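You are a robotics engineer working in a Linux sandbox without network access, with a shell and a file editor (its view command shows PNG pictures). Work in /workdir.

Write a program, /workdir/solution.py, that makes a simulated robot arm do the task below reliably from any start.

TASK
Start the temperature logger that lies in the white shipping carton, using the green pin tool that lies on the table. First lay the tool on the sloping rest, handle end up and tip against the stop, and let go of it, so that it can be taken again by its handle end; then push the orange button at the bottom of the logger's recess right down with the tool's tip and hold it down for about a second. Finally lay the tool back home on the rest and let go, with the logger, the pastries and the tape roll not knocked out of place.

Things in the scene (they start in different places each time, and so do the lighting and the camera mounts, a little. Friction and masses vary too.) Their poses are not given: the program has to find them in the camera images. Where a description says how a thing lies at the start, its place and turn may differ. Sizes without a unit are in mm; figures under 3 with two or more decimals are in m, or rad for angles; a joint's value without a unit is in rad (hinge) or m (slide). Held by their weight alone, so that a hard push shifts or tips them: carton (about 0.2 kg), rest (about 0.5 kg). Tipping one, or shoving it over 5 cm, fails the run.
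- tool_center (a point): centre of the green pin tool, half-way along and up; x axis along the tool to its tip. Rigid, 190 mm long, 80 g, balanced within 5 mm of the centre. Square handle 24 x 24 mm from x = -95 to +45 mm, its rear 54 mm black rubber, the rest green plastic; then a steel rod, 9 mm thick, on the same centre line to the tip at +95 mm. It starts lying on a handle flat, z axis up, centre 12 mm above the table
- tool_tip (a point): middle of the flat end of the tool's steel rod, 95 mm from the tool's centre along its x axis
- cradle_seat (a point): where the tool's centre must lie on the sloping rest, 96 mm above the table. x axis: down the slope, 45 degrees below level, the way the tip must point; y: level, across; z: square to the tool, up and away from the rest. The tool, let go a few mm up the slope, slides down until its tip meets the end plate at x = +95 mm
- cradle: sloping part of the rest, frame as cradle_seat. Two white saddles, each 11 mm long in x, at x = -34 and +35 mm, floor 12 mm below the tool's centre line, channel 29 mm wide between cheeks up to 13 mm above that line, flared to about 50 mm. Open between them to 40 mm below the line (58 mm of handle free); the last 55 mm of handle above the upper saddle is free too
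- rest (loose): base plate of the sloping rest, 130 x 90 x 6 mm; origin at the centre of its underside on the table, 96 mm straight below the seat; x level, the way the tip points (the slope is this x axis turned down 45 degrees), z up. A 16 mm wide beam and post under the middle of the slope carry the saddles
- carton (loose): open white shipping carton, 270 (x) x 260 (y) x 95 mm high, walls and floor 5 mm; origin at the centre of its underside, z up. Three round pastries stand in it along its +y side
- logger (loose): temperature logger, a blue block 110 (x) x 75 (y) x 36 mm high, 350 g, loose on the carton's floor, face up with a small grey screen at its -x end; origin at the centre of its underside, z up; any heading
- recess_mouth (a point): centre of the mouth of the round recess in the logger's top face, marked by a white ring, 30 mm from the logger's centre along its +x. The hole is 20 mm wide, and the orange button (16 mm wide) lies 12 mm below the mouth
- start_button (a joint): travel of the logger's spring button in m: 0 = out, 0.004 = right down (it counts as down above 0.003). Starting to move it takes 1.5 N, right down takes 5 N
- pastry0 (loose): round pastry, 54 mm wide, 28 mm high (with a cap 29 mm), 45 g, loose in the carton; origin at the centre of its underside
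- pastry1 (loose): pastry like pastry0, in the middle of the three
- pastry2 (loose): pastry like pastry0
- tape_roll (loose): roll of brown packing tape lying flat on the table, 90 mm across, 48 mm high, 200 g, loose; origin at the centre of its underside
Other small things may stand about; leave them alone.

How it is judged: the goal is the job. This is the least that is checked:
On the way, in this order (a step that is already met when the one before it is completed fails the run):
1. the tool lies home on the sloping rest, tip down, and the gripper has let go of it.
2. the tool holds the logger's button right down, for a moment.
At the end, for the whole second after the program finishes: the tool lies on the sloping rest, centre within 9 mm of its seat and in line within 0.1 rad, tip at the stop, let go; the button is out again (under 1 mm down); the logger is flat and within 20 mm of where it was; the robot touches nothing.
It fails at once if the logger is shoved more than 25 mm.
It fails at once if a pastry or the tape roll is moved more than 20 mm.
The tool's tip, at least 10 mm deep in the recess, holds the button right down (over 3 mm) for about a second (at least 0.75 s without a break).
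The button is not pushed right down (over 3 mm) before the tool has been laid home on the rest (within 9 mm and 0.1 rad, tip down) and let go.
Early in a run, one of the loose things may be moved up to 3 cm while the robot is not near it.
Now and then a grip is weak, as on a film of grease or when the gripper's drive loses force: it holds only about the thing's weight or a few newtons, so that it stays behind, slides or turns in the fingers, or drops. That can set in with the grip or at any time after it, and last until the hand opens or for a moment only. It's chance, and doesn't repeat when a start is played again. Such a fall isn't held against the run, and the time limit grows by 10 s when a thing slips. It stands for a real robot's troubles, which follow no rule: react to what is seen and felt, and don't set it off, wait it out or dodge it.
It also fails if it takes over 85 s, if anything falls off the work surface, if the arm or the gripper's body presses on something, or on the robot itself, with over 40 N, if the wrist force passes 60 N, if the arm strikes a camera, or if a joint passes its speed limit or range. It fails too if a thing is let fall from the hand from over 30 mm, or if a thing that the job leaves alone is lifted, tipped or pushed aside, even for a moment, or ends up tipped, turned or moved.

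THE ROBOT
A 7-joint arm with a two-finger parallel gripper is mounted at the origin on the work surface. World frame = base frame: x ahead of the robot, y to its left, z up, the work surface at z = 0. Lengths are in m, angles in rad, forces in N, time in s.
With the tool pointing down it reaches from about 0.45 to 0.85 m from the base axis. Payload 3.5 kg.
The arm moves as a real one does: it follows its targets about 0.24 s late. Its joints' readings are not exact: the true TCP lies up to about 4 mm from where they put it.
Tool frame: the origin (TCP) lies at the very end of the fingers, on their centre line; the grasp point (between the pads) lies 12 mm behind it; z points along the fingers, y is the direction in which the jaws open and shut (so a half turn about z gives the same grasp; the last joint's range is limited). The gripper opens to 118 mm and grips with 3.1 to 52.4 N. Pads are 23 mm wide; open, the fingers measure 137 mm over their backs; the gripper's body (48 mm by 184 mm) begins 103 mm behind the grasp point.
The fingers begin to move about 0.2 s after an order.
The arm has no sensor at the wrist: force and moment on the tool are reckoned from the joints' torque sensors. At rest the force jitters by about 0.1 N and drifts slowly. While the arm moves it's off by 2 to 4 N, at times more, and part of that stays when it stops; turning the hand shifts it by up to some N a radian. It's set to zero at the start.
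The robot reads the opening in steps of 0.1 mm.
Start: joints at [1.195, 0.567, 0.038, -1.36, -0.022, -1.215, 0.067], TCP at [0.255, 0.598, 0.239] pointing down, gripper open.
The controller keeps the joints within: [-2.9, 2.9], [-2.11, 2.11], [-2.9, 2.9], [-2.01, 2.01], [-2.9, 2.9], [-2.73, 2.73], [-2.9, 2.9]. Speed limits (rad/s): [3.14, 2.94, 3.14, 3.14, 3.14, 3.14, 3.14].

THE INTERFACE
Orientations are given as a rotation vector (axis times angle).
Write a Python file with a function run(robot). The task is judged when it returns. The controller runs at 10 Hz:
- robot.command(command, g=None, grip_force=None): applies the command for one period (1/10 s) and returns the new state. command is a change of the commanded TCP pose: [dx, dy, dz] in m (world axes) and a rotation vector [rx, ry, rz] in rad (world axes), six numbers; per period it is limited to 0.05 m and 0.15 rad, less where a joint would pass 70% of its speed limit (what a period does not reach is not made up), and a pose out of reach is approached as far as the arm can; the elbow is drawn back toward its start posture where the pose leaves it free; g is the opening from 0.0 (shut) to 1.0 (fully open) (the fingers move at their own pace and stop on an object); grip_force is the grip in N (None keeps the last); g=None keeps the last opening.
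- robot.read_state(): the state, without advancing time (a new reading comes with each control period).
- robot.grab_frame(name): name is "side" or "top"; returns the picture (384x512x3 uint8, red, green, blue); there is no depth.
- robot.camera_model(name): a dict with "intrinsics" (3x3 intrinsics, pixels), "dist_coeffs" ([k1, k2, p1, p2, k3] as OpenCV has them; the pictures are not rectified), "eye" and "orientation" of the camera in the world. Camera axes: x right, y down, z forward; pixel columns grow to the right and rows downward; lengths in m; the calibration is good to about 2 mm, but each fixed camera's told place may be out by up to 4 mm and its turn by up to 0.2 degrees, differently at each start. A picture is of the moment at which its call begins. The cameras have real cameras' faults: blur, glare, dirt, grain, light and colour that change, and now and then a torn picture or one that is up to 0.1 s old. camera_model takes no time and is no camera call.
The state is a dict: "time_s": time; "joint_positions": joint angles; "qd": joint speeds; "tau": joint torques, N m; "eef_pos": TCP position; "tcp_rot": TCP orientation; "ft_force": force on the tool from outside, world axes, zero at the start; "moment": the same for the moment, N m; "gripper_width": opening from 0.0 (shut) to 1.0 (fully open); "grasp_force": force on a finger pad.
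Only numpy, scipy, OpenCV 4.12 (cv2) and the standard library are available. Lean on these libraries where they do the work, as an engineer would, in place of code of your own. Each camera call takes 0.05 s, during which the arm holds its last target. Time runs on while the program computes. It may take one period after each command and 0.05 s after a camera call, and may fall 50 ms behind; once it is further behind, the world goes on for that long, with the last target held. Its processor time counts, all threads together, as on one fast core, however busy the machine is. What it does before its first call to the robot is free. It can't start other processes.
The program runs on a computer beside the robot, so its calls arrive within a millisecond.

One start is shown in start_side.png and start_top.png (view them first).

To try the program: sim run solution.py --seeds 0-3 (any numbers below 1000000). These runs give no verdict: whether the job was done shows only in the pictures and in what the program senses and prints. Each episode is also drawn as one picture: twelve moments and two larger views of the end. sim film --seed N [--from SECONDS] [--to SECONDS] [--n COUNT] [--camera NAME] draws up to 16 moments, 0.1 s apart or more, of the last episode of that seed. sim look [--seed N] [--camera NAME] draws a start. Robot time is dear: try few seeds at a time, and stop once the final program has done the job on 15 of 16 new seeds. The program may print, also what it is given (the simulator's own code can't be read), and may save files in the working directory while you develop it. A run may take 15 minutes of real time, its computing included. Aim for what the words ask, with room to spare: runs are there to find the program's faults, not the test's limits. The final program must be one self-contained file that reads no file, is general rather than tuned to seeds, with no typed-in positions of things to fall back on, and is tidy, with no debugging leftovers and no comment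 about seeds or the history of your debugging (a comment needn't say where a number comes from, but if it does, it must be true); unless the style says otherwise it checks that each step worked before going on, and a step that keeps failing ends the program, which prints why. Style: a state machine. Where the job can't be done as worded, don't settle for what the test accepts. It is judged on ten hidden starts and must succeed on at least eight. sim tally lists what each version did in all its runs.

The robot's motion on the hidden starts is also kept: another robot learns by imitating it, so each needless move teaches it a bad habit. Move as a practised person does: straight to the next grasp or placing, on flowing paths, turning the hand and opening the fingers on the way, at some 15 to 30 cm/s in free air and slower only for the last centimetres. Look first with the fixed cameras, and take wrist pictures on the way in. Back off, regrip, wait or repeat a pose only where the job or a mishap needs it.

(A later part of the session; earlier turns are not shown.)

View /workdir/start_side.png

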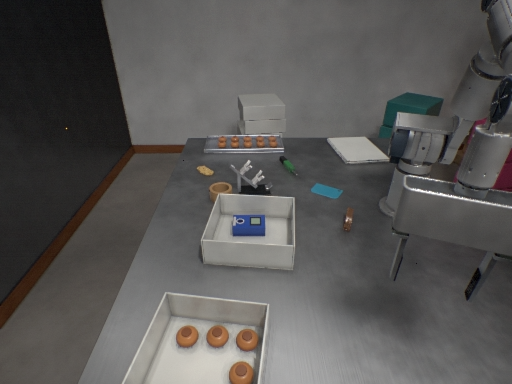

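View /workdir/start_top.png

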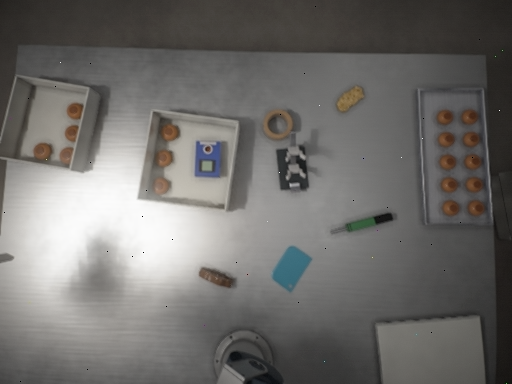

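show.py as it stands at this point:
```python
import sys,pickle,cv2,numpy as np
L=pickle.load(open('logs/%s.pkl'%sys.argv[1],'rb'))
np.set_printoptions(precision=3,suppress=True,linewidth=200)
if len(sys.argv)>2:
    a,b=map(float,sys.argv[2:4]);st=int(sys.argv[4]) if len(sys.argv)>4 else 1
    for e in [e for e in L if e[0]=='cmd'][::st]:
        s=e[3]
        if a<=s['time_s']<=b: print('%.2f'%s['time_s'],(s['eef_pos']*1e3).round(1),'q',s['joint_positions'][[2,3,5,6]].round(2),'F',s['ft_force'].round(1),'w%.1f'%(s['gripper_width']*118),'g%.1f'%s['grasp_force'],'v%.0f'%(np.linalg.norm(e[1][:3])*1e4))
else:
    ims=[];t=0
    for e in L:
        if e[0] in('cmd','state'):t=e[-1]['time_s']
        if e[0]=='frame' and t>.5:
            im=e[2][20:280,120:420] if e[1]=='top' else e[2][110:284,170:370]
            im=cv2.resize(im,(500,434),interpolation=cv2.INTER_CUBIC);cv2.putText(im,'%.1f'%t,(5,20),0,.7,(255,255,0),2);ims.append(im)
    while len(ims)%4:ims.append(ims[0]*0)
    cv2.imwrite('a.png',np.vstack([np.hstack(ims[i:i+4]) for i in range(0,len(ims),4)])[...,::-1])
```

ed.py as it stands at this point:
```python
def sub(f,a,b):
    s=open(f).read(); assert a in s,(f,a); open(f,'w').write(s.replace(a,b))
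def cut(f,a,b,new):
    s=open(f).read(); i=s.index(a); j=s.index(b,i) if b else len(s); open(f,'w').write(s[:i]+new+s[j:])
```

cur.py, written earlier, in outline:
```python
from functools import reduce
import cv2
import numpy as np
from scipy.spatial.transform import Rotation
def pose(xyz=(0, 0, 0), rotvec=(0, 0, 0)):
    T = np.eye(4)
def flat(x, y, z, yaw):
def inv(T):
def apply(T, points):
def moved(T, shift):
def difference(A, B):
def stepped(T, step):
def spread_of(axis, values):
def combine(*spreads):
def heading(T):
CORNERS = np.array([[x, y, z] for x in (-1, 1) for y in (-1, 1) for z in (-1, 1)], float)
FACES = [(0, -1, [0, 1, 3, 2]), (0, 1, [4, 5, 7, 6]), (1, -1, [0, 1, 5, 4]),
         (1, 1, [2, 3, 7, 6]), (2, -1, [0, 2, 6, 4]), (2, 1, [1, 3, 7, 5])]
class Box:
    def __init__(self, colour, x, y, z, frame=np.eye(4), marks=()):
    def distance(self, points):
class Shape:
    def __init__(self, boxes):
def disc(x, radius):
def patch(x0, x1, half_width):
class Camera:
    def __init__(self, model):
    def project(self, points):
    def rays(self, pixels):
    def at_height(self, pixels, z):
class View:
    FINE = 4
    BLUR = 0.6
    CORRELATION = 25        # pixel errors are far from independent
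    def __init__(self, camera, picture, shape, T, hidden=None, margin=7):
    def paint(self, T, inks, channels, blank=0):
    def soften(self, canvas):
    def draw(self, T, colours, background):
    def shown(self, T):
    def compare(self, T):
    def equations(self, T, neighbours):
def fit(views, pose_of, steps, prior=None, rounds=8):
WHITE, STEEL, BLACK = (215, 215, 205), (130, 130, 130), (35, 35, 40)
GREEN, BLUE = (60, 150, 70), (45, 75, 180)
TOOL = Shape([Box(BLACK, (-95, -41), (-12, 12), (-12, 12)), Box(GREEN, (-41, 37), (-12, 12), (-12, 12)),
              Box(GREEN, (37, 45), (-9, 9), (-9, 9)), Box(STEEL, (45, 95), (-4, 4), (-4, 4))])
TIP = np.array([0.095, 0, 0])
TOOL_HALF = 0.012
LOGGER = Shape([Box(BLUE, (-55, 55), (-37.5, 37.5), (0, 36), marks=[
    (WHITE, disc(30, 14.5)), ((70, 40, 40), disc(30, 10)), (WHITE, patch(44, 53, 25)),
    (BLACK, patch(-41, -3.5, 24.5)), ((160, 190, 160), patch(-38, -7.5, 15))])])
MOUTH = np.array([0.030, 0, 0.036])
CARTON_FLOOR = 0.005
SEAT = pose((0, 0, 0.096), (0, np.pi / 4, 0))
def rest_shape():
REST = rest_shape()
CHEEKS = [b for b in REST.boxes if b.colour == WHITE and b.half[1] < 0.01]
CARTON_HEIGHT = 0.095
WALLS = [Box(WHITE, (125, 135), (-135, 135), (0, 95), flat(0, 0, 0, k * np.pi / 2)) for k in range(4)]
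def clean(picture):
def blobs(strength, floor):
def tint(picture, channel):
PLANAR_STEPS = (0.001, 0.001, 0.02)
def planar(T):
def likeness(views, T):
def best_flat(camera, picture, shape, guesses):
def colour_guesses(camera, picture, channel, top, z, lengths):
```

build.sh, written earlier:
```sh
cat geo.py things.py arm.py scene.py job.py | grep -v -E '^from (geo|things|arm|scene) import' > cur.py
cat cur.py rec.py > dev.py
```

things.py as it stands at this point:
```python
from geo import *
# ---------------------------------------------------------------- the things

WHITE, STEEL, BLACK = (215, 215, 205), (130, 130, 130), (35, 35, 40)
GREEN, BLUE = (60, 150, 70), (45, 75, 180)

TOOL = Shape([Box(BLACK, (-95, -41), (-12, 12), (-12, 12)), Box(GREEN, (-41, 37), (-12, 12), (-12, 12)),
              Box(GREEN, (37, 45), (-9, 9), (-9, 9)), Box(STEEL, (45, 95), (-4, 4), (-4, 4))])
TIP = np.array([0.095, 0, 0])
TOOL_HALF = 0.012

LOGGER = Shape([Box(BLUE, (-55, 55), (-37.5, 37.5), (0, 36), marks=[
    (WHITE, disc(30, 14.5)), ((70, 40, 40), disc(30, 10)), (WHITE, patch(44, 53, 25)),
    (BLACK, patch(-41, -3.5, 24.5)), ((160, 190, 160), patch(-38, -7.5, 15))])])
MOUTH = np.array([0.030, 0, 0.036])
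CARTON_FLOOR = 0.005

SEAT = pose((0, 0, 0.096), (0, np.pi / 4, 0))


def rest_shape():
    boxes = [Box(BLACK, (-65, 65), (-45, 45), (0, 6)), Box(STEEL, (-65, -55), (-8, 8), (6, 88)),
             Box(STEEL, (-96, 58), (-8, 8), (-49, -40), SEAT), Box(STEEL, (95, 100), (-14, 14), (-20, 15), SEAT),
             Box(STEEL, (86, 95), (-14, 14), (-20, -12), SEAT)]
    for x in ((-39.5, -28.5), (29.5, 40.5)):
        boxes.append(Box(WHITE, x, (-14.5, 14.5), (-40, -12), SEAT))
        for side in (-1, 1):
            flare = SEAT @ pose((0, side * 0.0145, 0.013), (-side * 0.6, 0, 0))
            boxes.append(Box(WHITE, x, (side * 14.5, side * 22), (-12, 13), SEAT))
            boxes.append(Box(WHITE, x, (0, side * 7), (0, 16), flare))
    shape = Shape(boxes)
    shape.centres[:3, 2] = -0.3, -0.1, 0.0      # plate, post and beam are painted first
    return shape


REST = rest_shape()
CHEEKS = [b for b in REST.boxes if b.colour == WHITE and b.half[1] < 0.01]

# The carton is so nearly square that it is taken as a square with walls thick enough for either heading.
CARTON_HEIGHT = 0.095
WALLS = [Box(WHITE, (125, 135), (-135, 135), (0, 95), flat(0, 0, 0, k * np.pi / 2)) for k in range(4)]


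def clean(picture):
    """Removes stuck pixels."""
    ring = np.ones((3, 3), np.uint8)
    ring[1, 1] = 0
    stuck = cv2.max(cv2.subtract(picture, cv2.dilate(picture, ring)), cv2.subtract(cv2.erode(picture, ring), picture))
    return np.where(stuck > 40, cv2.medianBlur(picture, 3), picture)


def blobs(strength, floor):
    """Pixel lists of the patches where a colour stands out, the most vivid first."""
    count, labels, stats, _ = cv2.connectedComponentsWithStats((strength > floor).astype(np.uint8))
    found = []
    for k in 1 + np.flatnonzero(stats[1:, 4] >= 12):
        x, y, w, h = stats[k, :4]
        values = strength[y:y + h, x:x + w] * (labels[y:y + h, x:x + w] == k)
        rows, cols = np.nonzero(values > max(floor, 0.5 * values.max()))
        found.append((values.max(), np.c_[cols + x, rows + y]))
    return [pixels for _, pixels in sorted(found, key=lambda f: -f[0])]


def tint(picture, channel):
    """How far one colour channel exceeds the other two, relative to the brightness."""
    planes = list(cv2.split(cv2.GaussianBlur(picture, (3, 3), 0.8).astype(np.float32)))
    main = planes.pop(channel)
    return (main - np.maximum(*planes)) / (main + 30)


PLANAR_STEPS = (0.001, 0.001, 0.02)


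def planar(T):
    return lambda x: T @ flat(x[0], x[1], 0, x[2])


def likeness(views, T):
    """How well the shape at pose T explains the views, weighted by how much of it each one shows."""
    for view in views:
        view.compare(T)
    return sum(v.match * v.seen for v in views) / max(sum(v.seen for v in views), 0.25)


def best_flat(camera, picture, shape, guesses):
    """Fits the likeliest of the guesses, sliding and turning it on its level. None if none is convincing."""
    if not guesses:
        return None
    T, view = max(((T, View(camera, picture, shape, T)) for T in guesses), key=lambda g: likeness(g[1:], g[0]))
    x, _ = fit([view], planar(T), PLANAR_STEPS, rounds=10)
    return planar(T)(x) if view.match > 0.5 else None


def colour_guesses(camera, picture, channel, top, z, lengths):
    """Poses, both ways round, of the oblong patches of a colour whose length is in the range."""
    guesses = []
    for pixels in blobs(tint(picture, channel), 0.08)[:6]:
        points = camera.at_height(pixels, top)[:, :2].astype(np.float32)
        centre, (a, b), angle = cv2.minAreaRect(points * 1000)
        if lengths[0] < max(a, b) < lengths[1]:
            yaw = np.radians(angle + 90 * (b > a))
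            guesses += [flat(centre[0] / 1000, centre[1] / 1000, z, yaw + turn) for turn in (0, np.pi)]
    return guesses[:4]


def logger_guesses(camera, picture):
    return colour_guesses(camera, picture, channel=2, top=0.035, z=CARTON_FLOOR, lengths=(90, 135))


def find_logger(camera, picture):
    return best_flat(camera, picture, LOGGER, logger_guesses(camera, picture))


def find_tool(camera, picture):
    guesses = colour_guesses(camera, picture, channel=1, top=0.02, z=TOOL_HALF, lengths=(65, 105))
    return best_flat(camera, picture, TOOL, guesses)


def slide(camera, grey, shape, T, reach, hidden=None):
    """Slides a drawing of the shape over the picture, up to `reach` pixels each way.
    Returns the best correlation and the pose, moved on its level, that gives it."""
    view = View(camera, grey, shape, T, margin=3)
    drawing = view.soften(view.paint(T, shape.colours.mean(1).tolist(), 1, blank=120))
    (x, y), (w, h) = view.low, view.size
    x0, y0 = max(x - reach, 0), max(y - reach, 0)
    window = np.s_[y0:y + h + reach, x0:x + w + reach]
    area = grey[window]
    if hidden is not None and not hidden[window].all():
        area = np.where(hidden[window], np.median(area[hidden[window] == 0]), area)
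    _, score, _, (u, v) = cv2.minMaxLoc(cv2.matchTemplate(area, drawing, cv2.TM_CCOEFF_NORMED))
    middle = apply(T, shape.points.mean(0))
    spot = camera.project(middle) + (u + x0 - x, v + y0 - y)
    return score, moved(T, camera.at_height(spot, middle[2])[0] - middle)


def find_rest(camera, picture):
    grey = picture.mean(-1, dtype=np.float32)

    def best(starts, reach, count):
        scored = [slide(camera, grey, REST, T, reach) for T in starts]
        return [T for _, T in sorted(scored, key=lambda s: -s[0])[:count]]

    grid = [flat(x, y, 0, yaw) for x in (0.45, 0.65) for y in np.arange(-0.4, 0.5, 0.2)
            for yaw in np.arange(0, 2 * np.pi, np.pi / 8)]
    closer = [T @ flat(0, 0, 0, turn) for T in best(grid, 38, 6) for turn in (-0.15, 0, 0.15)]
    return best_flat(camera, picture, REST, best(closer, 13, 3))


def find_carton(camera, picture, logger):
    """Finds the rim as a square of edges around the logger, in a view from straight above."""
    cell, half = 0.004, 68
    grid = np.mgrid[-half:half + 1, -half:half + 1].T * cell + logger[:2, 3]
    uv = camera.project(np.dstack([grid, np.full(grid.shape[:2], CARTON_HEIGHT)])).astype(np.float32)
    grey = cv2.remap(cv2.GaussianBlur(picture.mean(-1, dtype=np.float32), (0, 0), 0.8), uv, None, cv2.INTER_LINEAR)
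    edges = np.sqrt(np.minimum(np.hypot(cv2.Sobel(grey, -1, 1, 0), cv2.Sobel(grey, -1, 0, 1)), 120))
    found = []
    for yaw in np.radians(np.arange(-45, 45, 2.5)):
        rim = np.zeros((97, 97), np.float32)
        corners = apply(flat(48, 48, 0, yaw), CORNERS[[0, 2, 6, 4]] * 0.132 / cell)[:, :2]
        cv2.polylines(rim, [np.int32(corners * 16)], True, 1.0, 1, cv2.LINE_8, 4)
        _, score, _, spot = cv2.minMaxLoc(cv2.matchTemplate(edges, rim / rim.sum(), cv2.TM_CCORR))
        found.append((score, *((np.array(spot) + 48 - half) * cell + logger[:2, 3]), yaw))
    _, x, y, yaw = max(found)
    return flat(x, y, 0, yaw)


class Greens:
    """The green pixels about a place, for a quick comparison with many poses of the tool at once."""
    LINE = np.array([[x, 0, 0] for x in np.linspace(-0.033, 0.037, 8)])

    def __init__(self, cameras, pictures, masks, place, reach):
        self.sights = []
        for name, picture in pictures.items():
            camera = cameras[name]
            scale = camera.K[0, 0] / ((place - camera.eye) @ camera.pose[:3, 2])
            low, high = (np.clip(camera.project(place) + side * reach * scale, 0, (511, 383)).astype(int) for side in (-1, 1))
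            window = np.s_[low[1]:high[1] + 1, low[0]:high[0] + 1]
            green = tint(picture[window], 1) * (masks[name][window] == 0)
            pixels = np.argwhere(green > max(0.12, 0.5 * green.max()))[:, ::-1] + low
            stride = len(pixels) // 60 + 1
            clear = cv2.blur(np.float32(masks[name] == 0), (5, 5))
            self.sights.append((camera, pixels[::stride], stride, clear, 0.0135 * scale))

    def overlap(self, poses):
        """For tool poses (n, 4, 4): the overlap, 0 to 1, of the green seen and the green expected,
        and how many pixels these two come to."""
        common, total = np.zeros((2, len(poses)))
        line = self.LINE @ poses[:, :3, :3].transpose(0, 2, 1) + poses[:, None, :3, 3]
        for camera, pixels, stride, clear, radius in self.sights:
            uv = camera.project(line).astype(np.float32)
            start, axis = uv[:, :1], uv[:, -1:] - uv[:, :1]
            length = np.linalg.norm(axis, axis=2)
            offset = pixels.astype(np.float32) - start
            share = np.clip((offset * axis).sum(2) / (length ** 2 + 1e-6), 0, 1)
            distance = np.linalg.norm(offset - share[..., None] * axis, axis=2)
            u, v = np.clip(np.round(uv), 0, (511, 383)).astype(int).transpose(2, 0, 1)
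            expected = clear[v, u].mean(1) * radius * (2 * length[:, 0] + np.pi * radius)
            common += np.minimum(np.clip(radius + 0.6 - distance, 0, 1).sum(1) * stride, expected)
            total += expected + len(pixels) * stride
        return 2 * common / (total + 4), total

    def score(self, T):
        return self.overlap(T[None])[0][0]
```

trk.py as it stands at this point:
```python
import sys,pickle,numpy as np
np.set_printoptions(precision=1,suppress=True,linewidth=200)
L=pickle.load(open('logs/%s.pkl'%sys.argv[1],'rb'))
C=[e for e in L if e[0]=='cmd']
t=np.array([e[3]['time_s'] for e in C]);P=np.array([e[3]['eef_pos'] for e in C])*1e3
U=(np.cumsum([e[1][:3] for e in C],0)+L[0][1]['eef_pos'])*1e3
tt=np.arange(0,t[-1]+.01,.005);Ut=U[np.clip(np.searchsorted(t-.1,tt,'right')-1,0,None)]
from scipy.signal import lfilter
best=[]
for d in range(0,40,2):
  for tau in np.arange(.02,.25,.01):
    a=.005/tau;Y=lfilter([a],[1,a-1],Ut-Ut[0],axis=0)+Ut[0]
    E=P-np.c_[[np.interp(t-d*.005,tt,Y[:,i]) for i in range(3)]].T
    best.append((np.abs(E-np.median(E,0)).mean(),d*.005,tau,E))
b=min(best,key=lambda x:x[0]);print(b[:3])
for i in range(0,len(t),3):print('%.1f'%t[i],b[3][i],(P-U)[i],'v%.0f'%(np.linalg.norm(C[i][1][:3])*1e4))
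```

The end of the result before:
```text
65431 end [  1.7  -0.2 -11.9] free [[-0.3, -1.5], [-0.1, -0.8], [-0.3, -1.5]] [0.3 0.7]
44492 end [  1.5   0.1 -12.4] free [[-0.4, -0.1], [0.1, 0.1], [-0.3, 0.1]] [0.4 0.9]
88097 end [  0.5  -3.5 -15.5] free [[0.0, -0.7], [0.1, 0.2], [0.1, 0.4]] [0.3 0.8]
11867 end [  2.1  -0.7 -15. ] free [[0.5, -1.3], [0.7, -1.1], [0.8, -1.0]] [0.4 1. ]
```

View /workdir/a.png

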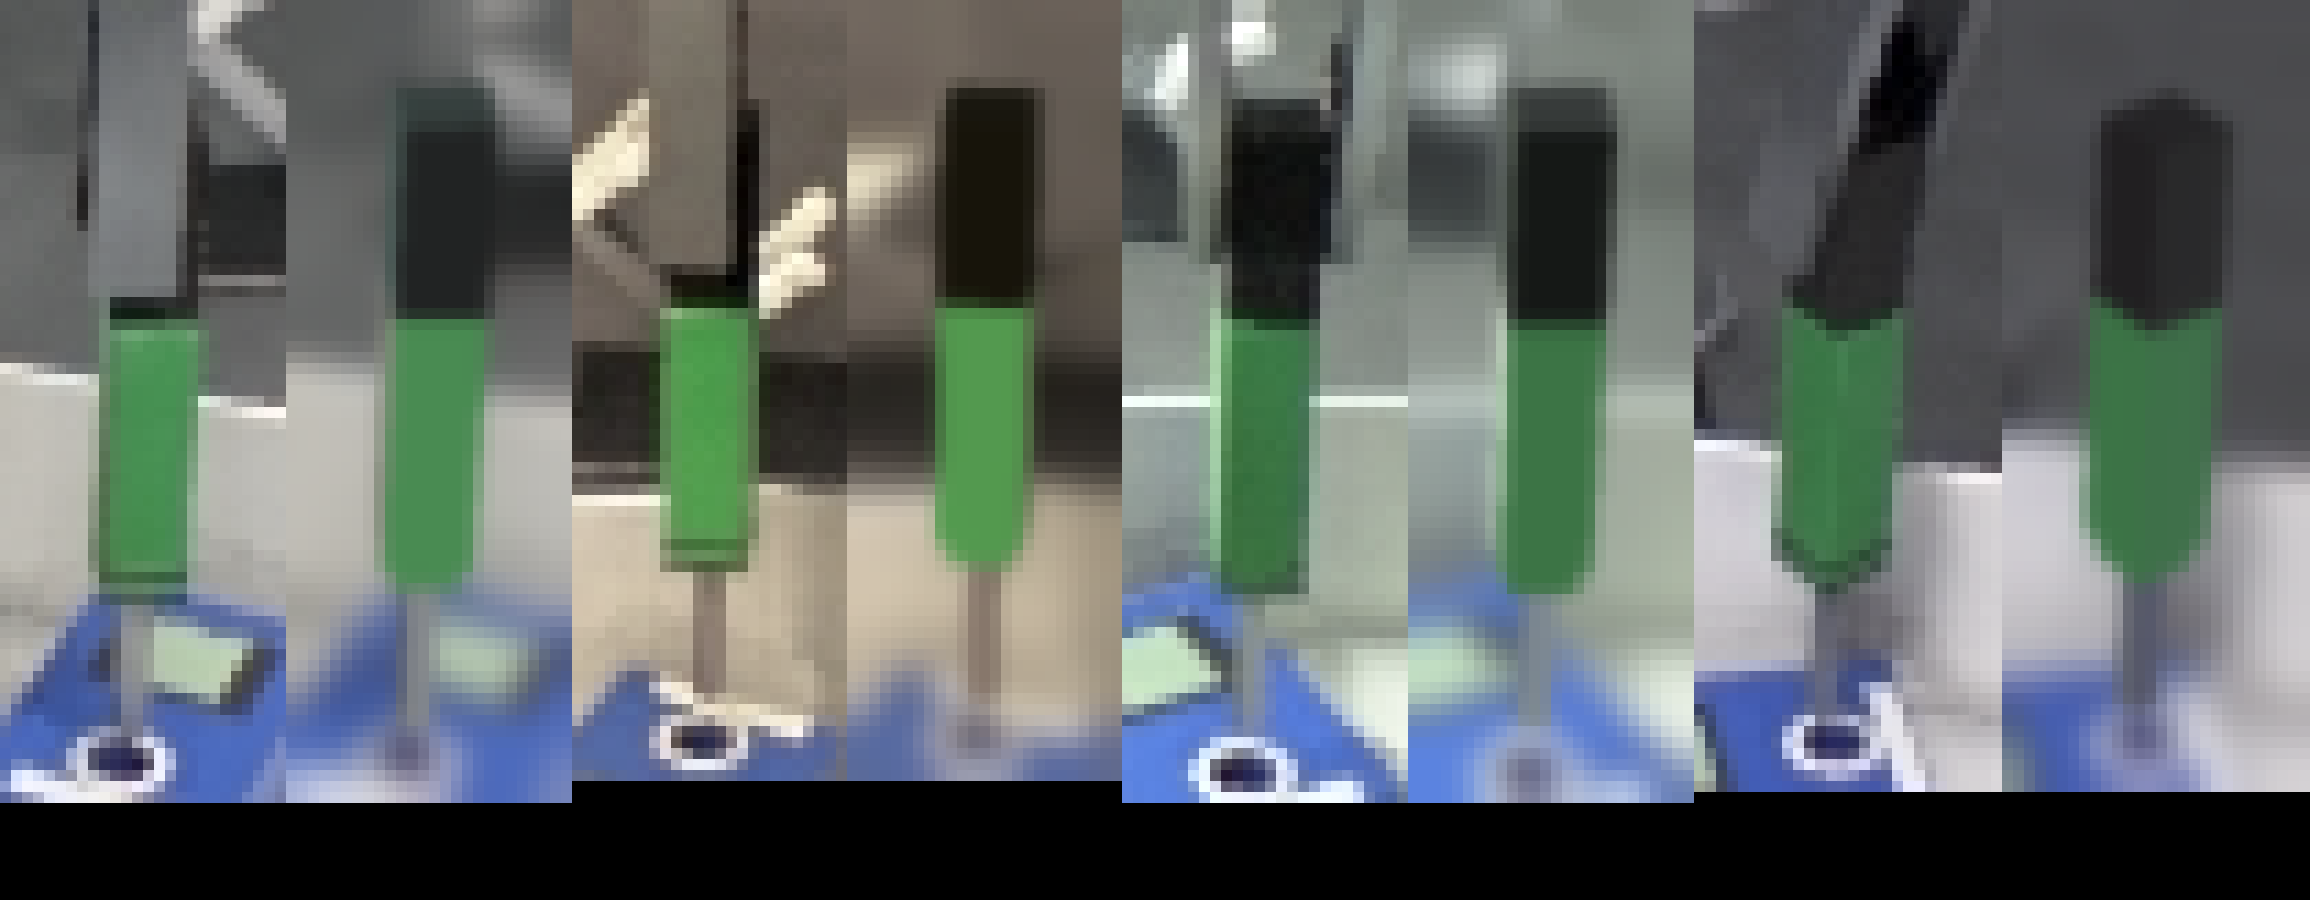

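```bash
cd /workdir; export OPENBLAS_NUM_THREADS=1; python3 show.py 88097 15.6 18.4 2; cat > bodychk.py <<'E'
import sys,io,contextlib
ids=sys.argv[1:];out=[]
src=open('replay.py').read().split("ims=[]")[0]
for i in ids:
    sys.argv=['',i];G={};exec(src,G);globals().update({k:v for k,v in G.items() if k not in('out','ids','i','src','G')})
    B=Shape([Box((130,130,130),(-24,24),(-92,92),(-205,-115))])
    o=Scene.measure_grip if not hasattr(Scene,'_p') else Scene._p;Scene._p=o;txt=[];row=[]
    def mg(s,p):
        r=o(s,p);H=s.arm.hand;t='%.1f bias %s'%(s.arm.state['time_s'],(s.bias*1e3).round(1))
        for n in('top','side'):
            cam=s.cameras[n];m=np.zeros((384,512),np.uint8)
            for c in arm_solids(s.arm.joints)+[apply(H,b.corners) for b in fingers(s.arm.width)]: cv2.fillConvexPoly(m,cv2.convexHull(np.int32(cam.project(c)*16)),1,8,4)
            m=cv2.dilate(m,np.ones((5,5)));V=View(cam,p[n],B,H,m)
            f=(lambda x:moved(H,(*x,s.bias[2]))) if n=='top' else (lambda x:moved(H,(x[0],s.bias[1],x[1])))
            x,c=fit([V],f,[.001,.001],variances(.005,.005),rounds=15)
            t+=' %s %s +-%s'%(n,(x*1e3).round(1),np.sqrt(np.diag(c)*1e6).round(1))
            if n=='top':
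                a=np.vstack([V.pixels,V.draw(f(x),V.colours,V.background)*(V.clear[...,None]*.4+.6)]).clip(0,255).astype('uint8');row.append(cv2.resize(a,(400,500),interpolation=cv2.INTER_CUBIC))
        txt.append(t);return r
    Scene.measure_grip=mg
    with contextlib.redirect_stdout(io.StringIO()):
        try: run(R())
        except End: pass
    print(i,*txt,sep='\n');out.append(np.hstack((row+[row[0]*0]*5)[:5]))
cv2.imwrite('a.png',np.vstack(out[:4])[...,::-1])
E
python3 bodychk.py 65431 44492 88097 11867
```

View /workdir/a.png

```text
15.72 [439.8 232.4 211.2] q [-0.16 -1.66 -1.23  2.39] F [-4.9 -3.6  1.9] w23.8 g38.0 v0
16.31 [439.2 233.2 209.7] q [-0.16 -1.66 -1.22  2.39] F [-4.5 -2.8  1.5] w23.8 g38.0 v47
16.51 [439.2 233.2 204.1] q [-0.16 -1.67 -1.21  2.39] F [-4.8 -2.2  1.3] w23.8 g38.0 v12
16.71 [439.2 233.3 199.3] q [-0.16 -1.68 -1.2   2.39] F [-4.4 -2.8  0.2] w23.8 g38.0 v20
16.91 [439.3 233.4 195.5] q [-0.15 -1.68 -1.19  2.39] F [-4.1 -3.   0.5] w23.8 g38.0 v20
17.11 [439.3 233.4 191.6] q [-0.15 -1.69 -1.18  2.4 ] F [-4.4 -3.  -0.2] w23.8 g38.0 v20
17.31 [439.2 233.4 187.6] q [-0.15 -1.69 -1.18  2.4 ] F [-4.2 -2.6  2.5] w23.8 g38.0 v14
17.51 [439.2 233.4 184.4] q [-0.15 -1.7  -1.17  2.4 ] F [-3.8 -3.2  0.8] w23.8 g38.0 v9
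17.71 [439.3 233.4 182.5] q [-0.15 -1.7  -1.16  2.4 ] F [-3.7 -3.   2.6] w23.8 g38.0 v10
17.91 [439.3 233.4 180.6] q [-0.15 -1.7  -1.16  2.4 ] F [-5.3 -0.7  4.8] w23.8 g38.0 v10
18.11 [439.4 233.2 178.8] q [-0.15 -1.7  -1.16  2.41] F [-5.6 -2.1 12.2] w23.8 g38.0 v10
18.31 [439.6 233.  178.6] q [-0.15 -1.7  -1.16  2.41] F [-6.5 -1.9 17.2] w23.8 g38.0 v1
65431
6.0 bias [-0.1  2.  -0. ] top [0.7 4.3] +-[0.6 0.8] side [1.8 2.4] +-[1.7 1.9]
8.5 bias [-0.   1.5  6.2] top [ 3.5 -2.4] +-[1.8 1.5] side [1.4 2.4] +-[0.6 2.2]
12.3 bias [-0.2  1.9  6.2] top [1.5 6.2] +-[0.5 1. ] side [1.  1.2] +-[1.6 1.5]
15.8 bias [-0.8  2.2  3.6] top [3.9 5.1] +-[0.4 0.8] side [ 2.9 -0.5] +-[0.7 1.2]
21.7 bias [-1.2  1.6  4.1] top [3.5 6.1] +-[0.5 0.7] side [-2.   3.4] +-[2.3 2.5]
44492
6.0 bias [-0.1 -1.   0.1] top [-0.5 -3.8] +-[0.6 0.5] side [-1.1  5. ] +-[1.2 1.5]
8.5 bias [-1.8 -0.3  1.7] top [3.2 2.8] +-[0.6 0.9] side [-0.4  0.9] +-[1.3 3.6]
12.5 bias [-2.  -0.5  1.9] top [-0.3 -4.1] +-[0.6 0.5] side [-0.6  5.3] +-[1.2 1.3]
15.4 bias [-3.1 -0.5  0.9] top [2.5 0.3] +-[0.5 0.7] side [3.8 4.5] +-[0.4 2.2]
20.8 bias [-3.2 -1.1  1.7] top [ 0.3 -6.5] +-[0.6 0.6] side [-1.5  4.1] +-[1.5 1.2]
88097
6.0 bias [ 0.6 -0.6 -0.2] top [-1.6  5.9] +-[0.9 0.5] side [ 5.9 -1. ] +-[1.9 1.8]
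9.0 bias [-0.9 -0.9  0.9] top [ 1.7 -1.3] +-[0.5 0.8] side [4.7 2. ] +-[1.  2.7]
12.0 bias [-1.3 -1.   1.2] top [ 5.6 -2.9] +-[0.6 0.7] side [6.4 2.5] +-[0.7 1.2]
15.8 bias [-0.8 -1.9  1.6] top [-3.1  3.7] +-[0.5 0.3] side [ 2.1 -2.2] +-[0.3 0.7]
22.4 bias [-1.1 -3.   2.3] top [ 4.5 -3.8] +-[0.7 0.6] side [5.9 1.9] +-[0.9 1.5]
11867
5.9 bias [ 0.3  1.3 -0.2] top [ 4.  -2.2] +-[1.  0.6] side [2.5 4.6] +-[1.4 1.8]
8.7 bias [ 0.1  0.9 -1.9] top [7.  1.2] +-[0.6 1.5] side [8.5 0.1] +-[0.7 2.5]
12.5 bias [ 0.1  0.5 -1.9] top [4.1 3.2] +-[0.6 0.8] side [1.8 3.4] +-[1.  1.1]
15.8 bias [ 1.6  0.5 -2.4] top [0.  0.7] +-[0.6 0.7] side [ 0.5 -0.1] +-[0.5 0.8]
21.7 bias [ 1.5 -0.4 -1.1] top [6.3 3.8] +-[0.6 0.7] side [9.2 4. ] +-[1.  1.4]
```

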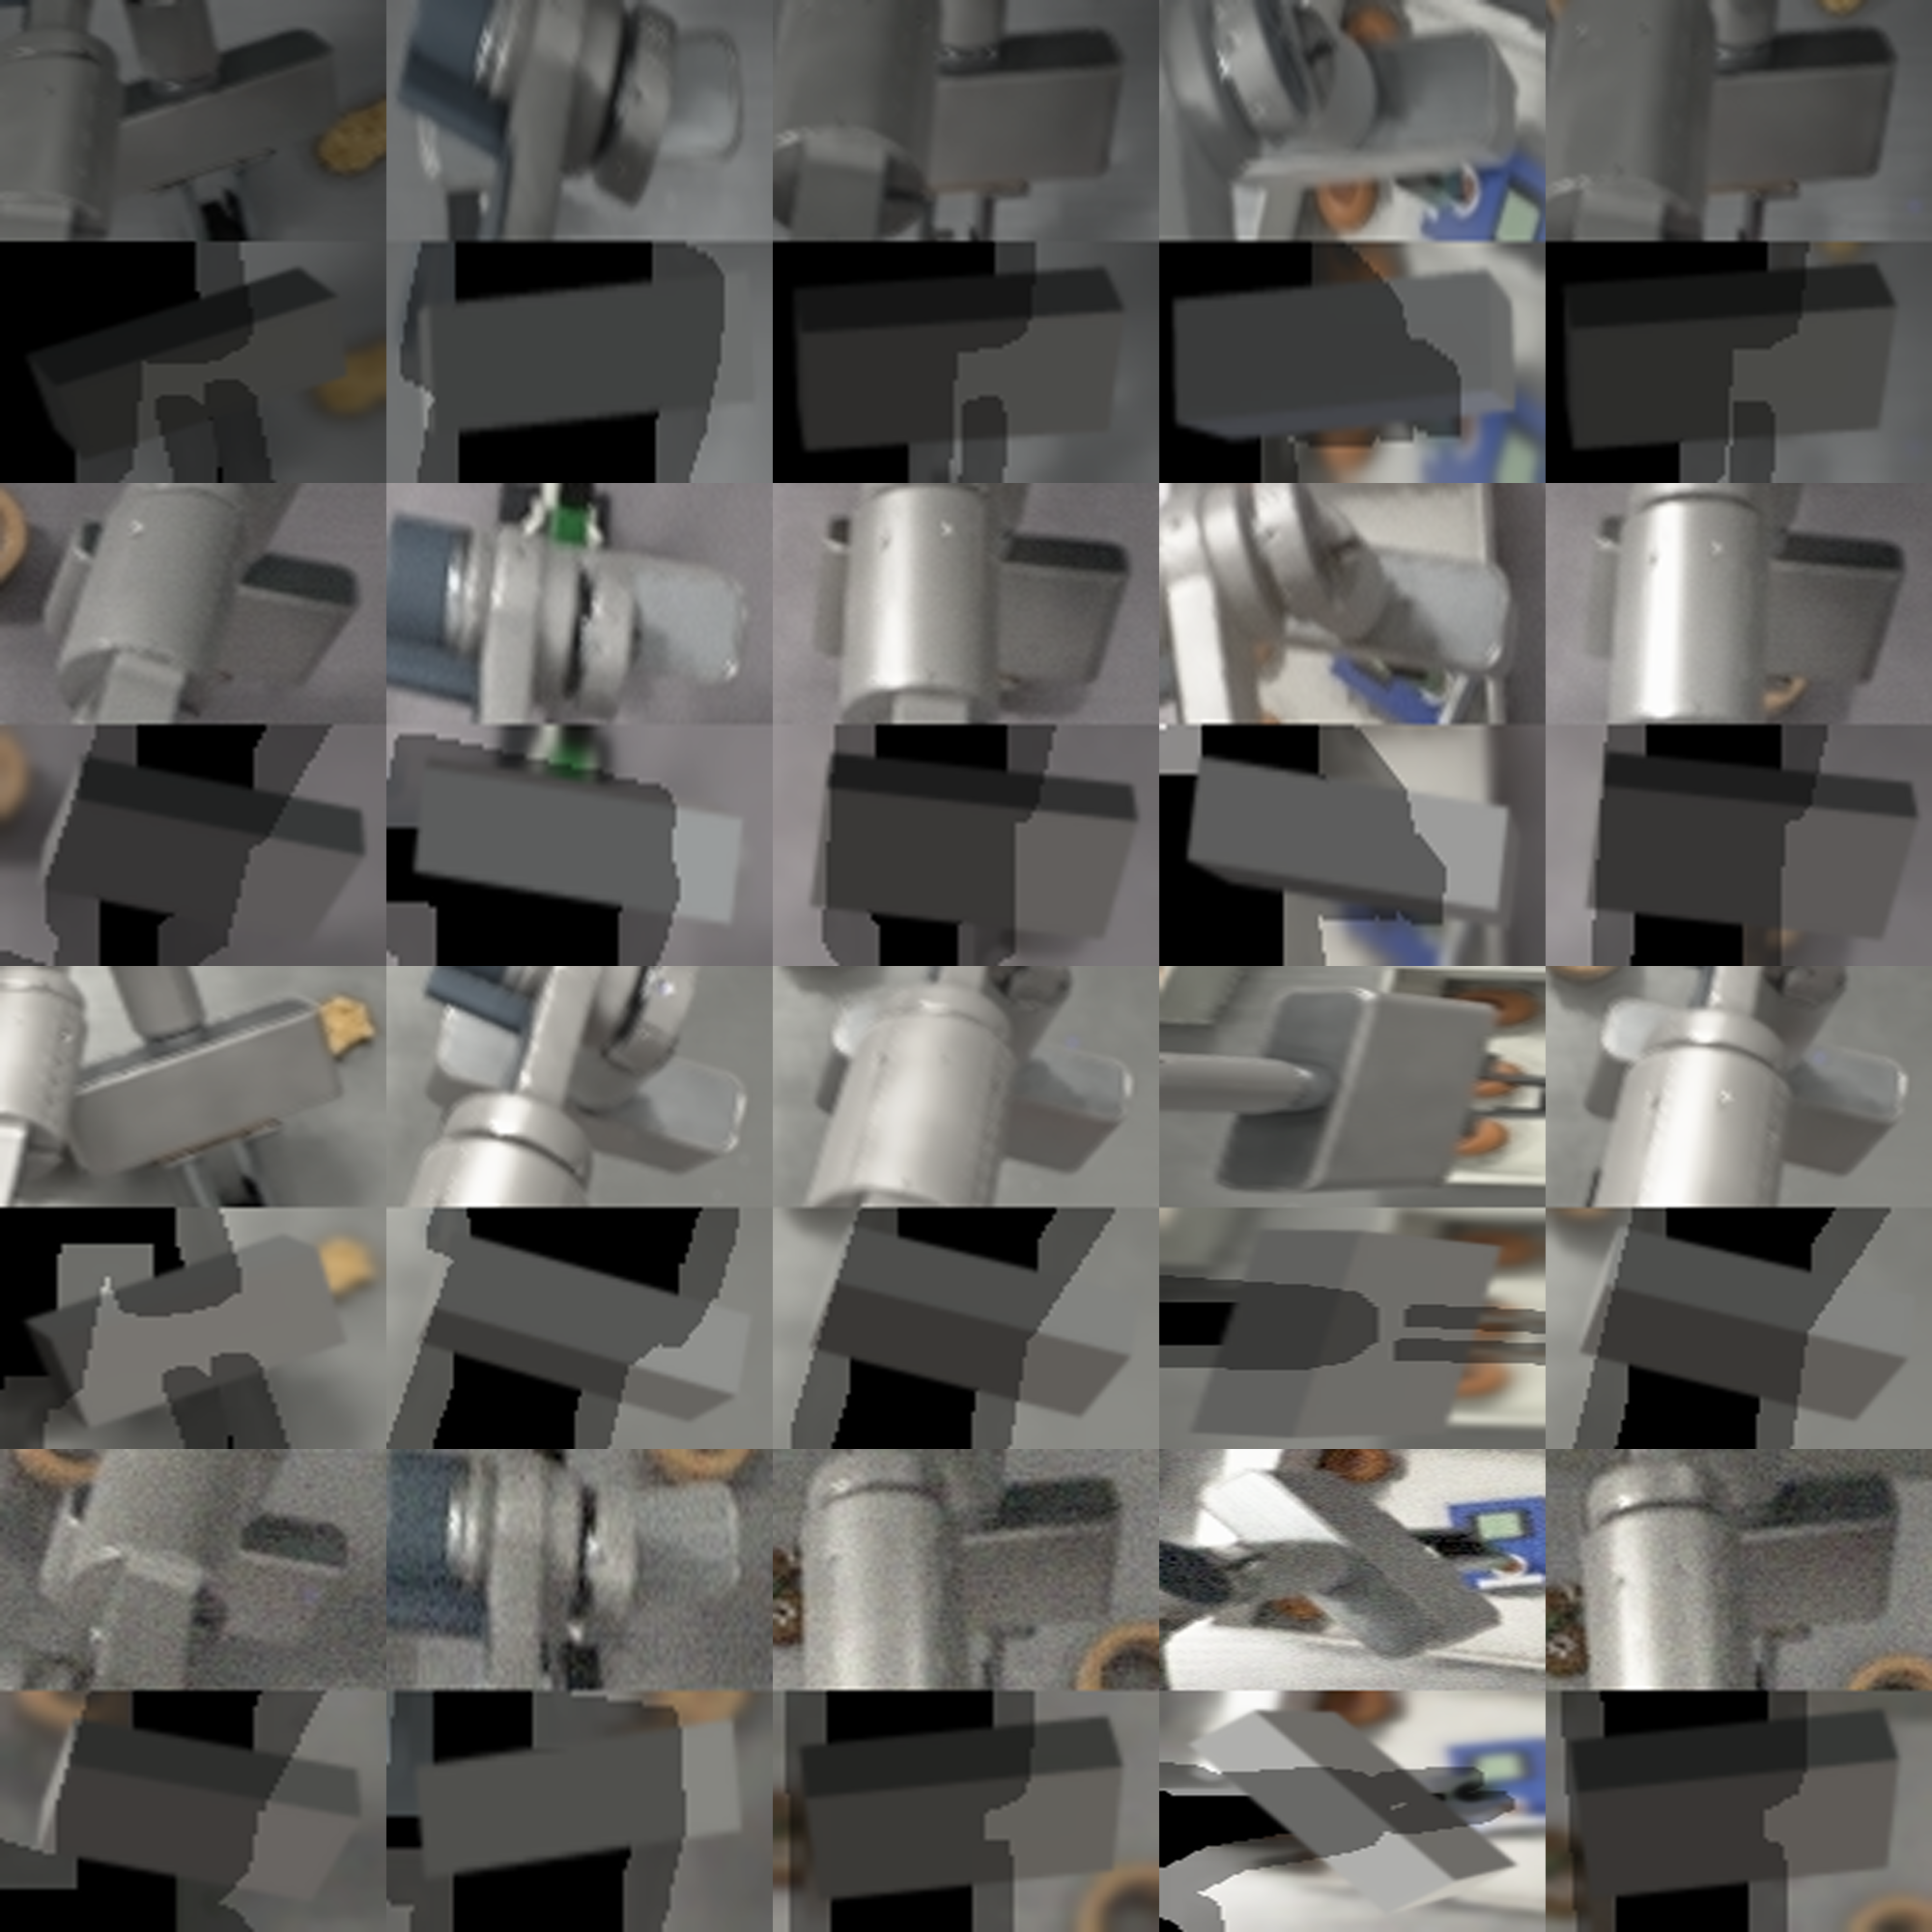

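```bash
cd /workdir; export OPENBLAS_NUM_THREADS=1; python3 - <<'E'
from ed import *
sub('things.py','Box(GREEN, (37, 45), (-9, 9), (-9, 9))','Box((50, 120, 60), (37, 45), (-11.5, 11.5), (-11.5, 11.5))')
sub('things.py','np.linspace(-0.033, 0.037, 8)','np.linspace(-0.035, 0.034, 8)')
E
sh build.sh; cat > conv.py <<'E'
from cur import *
import pickle,sys
np.set_printoptions(suppress=True,linewidth=200,precision=1)
for i in sys.argv[1:]:
    L=pickle.load(open('logs/%s.pkl'%i,'rb'))
    fr=[];st=L[0][1];T=pose(st['eef_pos'],st['tcp_rot']);o=[]
    for e in L:
        if e[0] in('cmd','state'):st=e[-1]
        if e[0]=='cmd':
            T=stepped(T,e[1])
            if np.abs(e[1]).max()<1e-9:o.append((st['time_s'],difference(pose(st['eef_pos'],st['tcp_rot']),T)*1e3))
        if e[0]=='frame':fr.append((e[1],e[2],st))
    for k,(t,d) in enumerate(o):
        if k==len(o)-1 or o[k+1][0]>t+.5:print('  %.1f'%t,d)
    class R:
        def __init__(s): s.k=0
        def read_state(s): return L[0][1]
        def camera_model(s,n): return [e[2] for e in L if e[0]=='model' and e[1]==n][0]
        def grab_frame(s,n): s.k+=1;return fr[s.k-1][1]
    j=Job(R());s=j.scene;s.survey()
    for n,im,st in [f for f in fr if f[0]=='side'][:3]:
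        j.arm.state=st;p={n:clean(im)};T=s.at[REST];m=s.masks(p,REST,T);r=[]
        for d in [(0,0),(.004,.008),(-.004,-.008)]:
            G=moved(T,(*d,0));V=s.views(p,m,REST,G)
            for rounds in (6,20):
                x,c=fit(V,planar(G),PLANAR_STEPS,variances(.02,.02,.03),rounds=rounds);r.append((planar(G)(x)-T)[:2,3]*1e3)
        print(i,'%.1f'%st['time_s'],*r,np.sqrt(np.diag(c))*1e3)
E
python3 conv.py 65431 88097 44492 11867
```

```text
  5.9 [ 0.4  0.1  1.7  0.  -1.8  0.2]
  8.4 [ 0.9  0.4  1.3 -0.8  0.3  2.9]
  10.2 [ 0.2  0.3  1.   0.2 -1.5 -0.4]
  12.2 [ 0.1  0.7  0.9  0.8 -3.4  0.2]
  15.7 [ 0.2  0.8  1.8  1.1 -1.9 -1. ]
  21.6 [ 1.4  0.7  2.5 -0.2 -5.   0.2]
  23.4 [ 0.1  0.3  1.2  0.1 -1.2 -0.2]
  shifts [array([1.6, 0.3]), array([1. , 0.3]), array([0.9, 0.5])]
65431 0.0 [1.  0.6] [1.  0.6] [1.4 2.4] [1.3 1.9] [ 0.3 -1.3] [1.  0.5] [ 0.6  0.8 13.2]
65431 4.5 [1.2 1.6] [1.2 1.5] [1.3 2.8] [1.2 2.4] [ 0.1 -2.1] [1.2 1.9] [ 0.6  0.9 15.8]
65431 5.9 [1.  1.6] [1.1 1.8] [1.2 2.4] [1.  1.5] [-0.2 -2. ] [1.  1.5] [ 0.6  0.9 13.9]
  5.9 [ 0.4  0.5  1.4  1.2 -2.2 -0.5]
  8.9 [ 0.4  1.5  0.8  2.4 -1.4 -1.3]
  10.8 [ 0.2  0.2  0.7 -0.4 -1.  -0. ]
  11.9 [-0.2  0.3  1.  -1.2 -4.2 -0. ]
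  15.7 [ 0.6 -3.1  1.3  5.1  4.6 11.8]
  22.3 [ 0.2  1.   2.  -3.  -1.8 -0.8]
  24.0 [ 0.8  1.2  1.1 -1.2 -1.6  1.3]
  shifts [array([-0.9,  0.3]), array([-0.7,  0.1]), array([-0.9,  0.2])]
88097 0.0 [-0.4 -0.7] [-0.3 -0.7] [1.1 3. ] [-0.3 -0.5] [-1.  -1.6] [-0.6 -1.1] [ 0.5  0.8 12.6]
88097 4.6 [8.3 5.4] [21.8  7.8] [12.4  9.8] [22.2  9.2] [ 0.2 -1.7] [19.7  6.1] [ 0.7  1.  16.1]
88097 5.9 [9.1 5.8] [22.   7.3] [12.5  7.5] [21.9  7.1] [ 0.9 -2.1] [20.7  6.4] [ 0.7  1.  16.5]
  5.8 [ 0.2  0.1  1.3 -0.5 -1.   0.1]
  8.4 [ 0.8 -0.8  2.2 -0.6 -0.6  0.7]
  10.3 [ 0.5  0.4  0.9  0.4 -1.9  0.1]
  12.4 [ 0.   0.7  0.9  0.5 -2.9  0.4]
  15.3 [ 0.8 -0.3  2.  -2.1 -2.9  0.5]
  20.7 [ 0.3  0.7  1.6  0.2 -2.9  0.9]
  22.4 [ 0.1  0.2  1.3 -0.4 -1.1  0. ]
  shifts [array([ 0.4, -0.1]), array([ 0.4, -0.1]), array([ 0.4, -0.2])]
44492 0.0 [-0.2 -0.2] [-0.2 -0.2] [1.3 2.3] [-0.   0.1] [-0.9 -2.3] [-0.2 -0.2] [ 0.5  0.8 13.8]
44492 4.5 [-0.3 -0.7] [-0.3 -0.7] [1.  1.7] [-0.3 -0.7] [-1.  -2.6] [-0.9 -2.5] [ 0.5  0.8 12.2]
44492 5.8 [-0.3 -1.1] [-0.2 -1.1] [1.3 1.8] [-0.2 -1. ] [-0.8 -2.6] [-0.3 -1.5] [ 0.6  1.  16.3]
  5.8 [-0.4  0.3 -0.1  0.   1.   0.1]
  8.6 [ 0.4  0.5  1.3  0.1 -1.7  0.7]
  10.5 [ 0.   0.3  0.7  0.1 -1.4 -0. ]
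  12.4 [ 0.1  0.3  0.9  0.2 -2.  -0. ]
  15.7 [ 0.8 -1.3  2.6 -1.6 -2.7 -3.1]
  21.6 [ 0.3  1.7  2.   1.7 -4.7 -0.5]
  23.4 [-0.   0.4  1.1 -1.3 -1.9 -2.2]
  shifts [array([-0.4,  1. ]), array([-0.4,  1.1]), array([-0.5,  1.1])]
11867 0.0 [0.1 0.2] [0.1 0.3] [0.7 2.4] [0.2 0.7] [-0.5 -1.6] [ 0.1 -0.3] [ 0.5  0.7 13.3]
11867 4.4 [2.2 6. ] [ 9.1 24.6] [ 6.8 18.8] [ 9.3 27.3] [-0.8 -4.5] [ 3.8 11.5] [ 0.7  1.2 17.9]
11867 5.8 [2.4 6.9] [ 9.1 25.1] [ 6.8 19.2] [ 9.4 27.3] [-3.  -9.6] [ -5.5 -18.1] [ 1.   1.7 21.5]
```

```bash
cd /workdir; cat > ori.py <<'E'
from cur import *
import pickle,sys
np.set_printoptions(suppress=True,linewidth=200,precision=1)
L=pickle.load(open('logs/%s.pkl'%sys.argv[1],'rb'));st=L[0][1];T=pose(st['eef_pos'],st['tcp_rot'])
for e in L:
    if e[0]=='cmd':
        st=e[-1];T=stepped(T,e[1])
        if float(sys.argv[2])<st['time_s']<float(sys.argv[3]):print('%.1f'%st['time_s'],difference(pose(st['eef_pos'],st['tcp_rot']),T)*1e3,e[1]*1e3)
E
python3 ori.py 88097 15 18.4;  sh build.sh; python3 replay.py 88097 | sed -n '/aim/,/hold/p'
```

```text
15.0 [ 4.2 -6.3 41.3 14.2  1.7 13.2] [  0.    0.  -14.4   0.    0.    0. ]
15.1 [ 3.2 -4.8 33.3 10.1  2.7  9.6] [ 0.   0.  -8.9  0.   0.   0. ]
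15.2 [ 2.8 -4.2 22.2  8.3  3.   7.8] [ 0.   0.  -3.1  0.   0.   0. ]
15.3 [ 2.1 -4.3 11.9  6.   3.9  8.4] [ 0.   0.  -0.2  0.   0.   0. ]
15.4 [ 1.5 -4.   5.9  5.2  4.6  9.3] [0. 0. 0. 0. 0. 0.]
15.5 [ 1.2 -3.7  3.2  5.2  4.5 10.1] [0. 0. 0. 0. 0. 0.]
15.6 [ 0.9 -3.4  1.9  5.2  4.5 10.9] [0. 0. 0. 0. 0. 0.]
15.7 [ 0.6 -3.1  1.3  5.1  4.6 11.8] [0. 0. 0. 0. 0. 0.]
16.2 [ 0.1 -2.7  2.6  5.3  5.2 11.8] [-0.1  0.3 -2.2 -0.6 -0.   1.9]
16.3 [ 0.4 -3.2  6.6  6.5  5.   8.4] [-0.2  0.7 -4.7 -1.3 -0.   4. ]
16.4 [ 0.5 -3.6  7.9  7.   5.   7. ] [-0.2  0.5 -3.5 -1.  -0.   3. ]
16.5 [ 0.6 -3.8  5.8  5.9  5.4  7.9] [-0.   0.1 -1.2 -0.2 -0.   0.5]
16.6 [ 0.6 -3.8  4.6  4.9  5.8  9.3] [ 0.   0.  -1.7 -0.   0.   0. ]
16.7 [ 0.6 -3.7  4.6  4.6  5.6 10.1] [ 0.  0. -2. -0.  0.  0.]
16.8 [ 0.6 -3.7  4.8  4.7  5.4 10.5] [ 0.  0. -2. -0.  0.  0.]
16.9 [ 0.6 -3.6  4.9  4.6  5.3 10.8] [ 0.  0. -2. -0.  0.  0.]
17.0 [ 0.6 -3.6  4.9  4.6  5.3 10.9] [ 0.  0. -2. -0.  0.  0.]
17.1 [ 0.6 -3.6  4.9  4.6  5.3 10.9] [ 0.  0. -2. -0.  0.  0.]
17.2 [ 0.6 -3.6  4.8  4.5  5.3 11. ] [ 0.  0. -2. -0.  0.  0.]
17.3 [ 0.6 -3.6  4.2  4.5  5.3 11. ] [ 0.   0.  -1.4 -0.   0.   0. ]
17.4 [ 0.6 -3.6  3.2  4.5  5.4 11. ] [ 0.   0.  -0.7 -0.   0.   0. ]
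17.5 [ 0.6 -3.6  2.7  4.4  5.4 11. ] [ 0.   0.  -0.9 -0.   0.   0. ]
17.6 [ 0.6 -3.6  2.6  4.5  5.4 11. ] [ 0.  0. -1. -0.  0.  0.]
17.7 [ 0.7 -3.6  2.8  4.3  5.2 11.1] [ 0.  0. -1. -0.  0.  0.]
17.8 [ 0.7 -3.6  2.9  4.4  5.2 11.1] [ 0.  0. -1. -0.  0.  0.]
17.9 [ 0.7 -3.6  2.9  4.3  5.1 11.1] [ 0.  0. -1. -0.  0.  0.]
18.0 [ 0.7 -3.6  2.9  4.3  5.1 11.1] [ 0.  0. -1. -0.  0.  0.]
18.1 [ 0.8 -3.8  3.1  3.8  5.1 11.2] [ 0.  0. -1. -0.  0.  0.]
18.2 [ 1.  -4.   0.3  3.   4.8 11.4] [0.  0.  2.6 0.  0.  0. ]
18.3 [ 1.  -4.   0.2  2.9  4.8 11.5] [0.  0.  0.1 0.  0.  0. ]
 15.7 s  aim
  held [ 0.2 -0.7  0.3  0.  -0.1 -0.6  1.3 -1.   1. ] [0.3 0.8 1. ] [(0.8, 0.81), (0.72, 0.75)] surp 0.9 dice 0.68
  held [ 0.5 -0.2  0.  -0.5 -0.1 -1.2  1.  45.7  0.6] [0.3 1.  0.8] [(0.78, 0.81), (0.75, 0.72)] surp 0.8 dice 0.68
  track R ['top'] 0.84 0.84 [ 0.  -0.2] 0.008 False
 15.8 s  press
  contact [ -0.1  -3.4 -14.6] [-0.5  0.5 10.8]
  hold [15, 16, 16, 17, 17, 18, 18, 19, 19] [  0.5  -3.7 -15. ]
```

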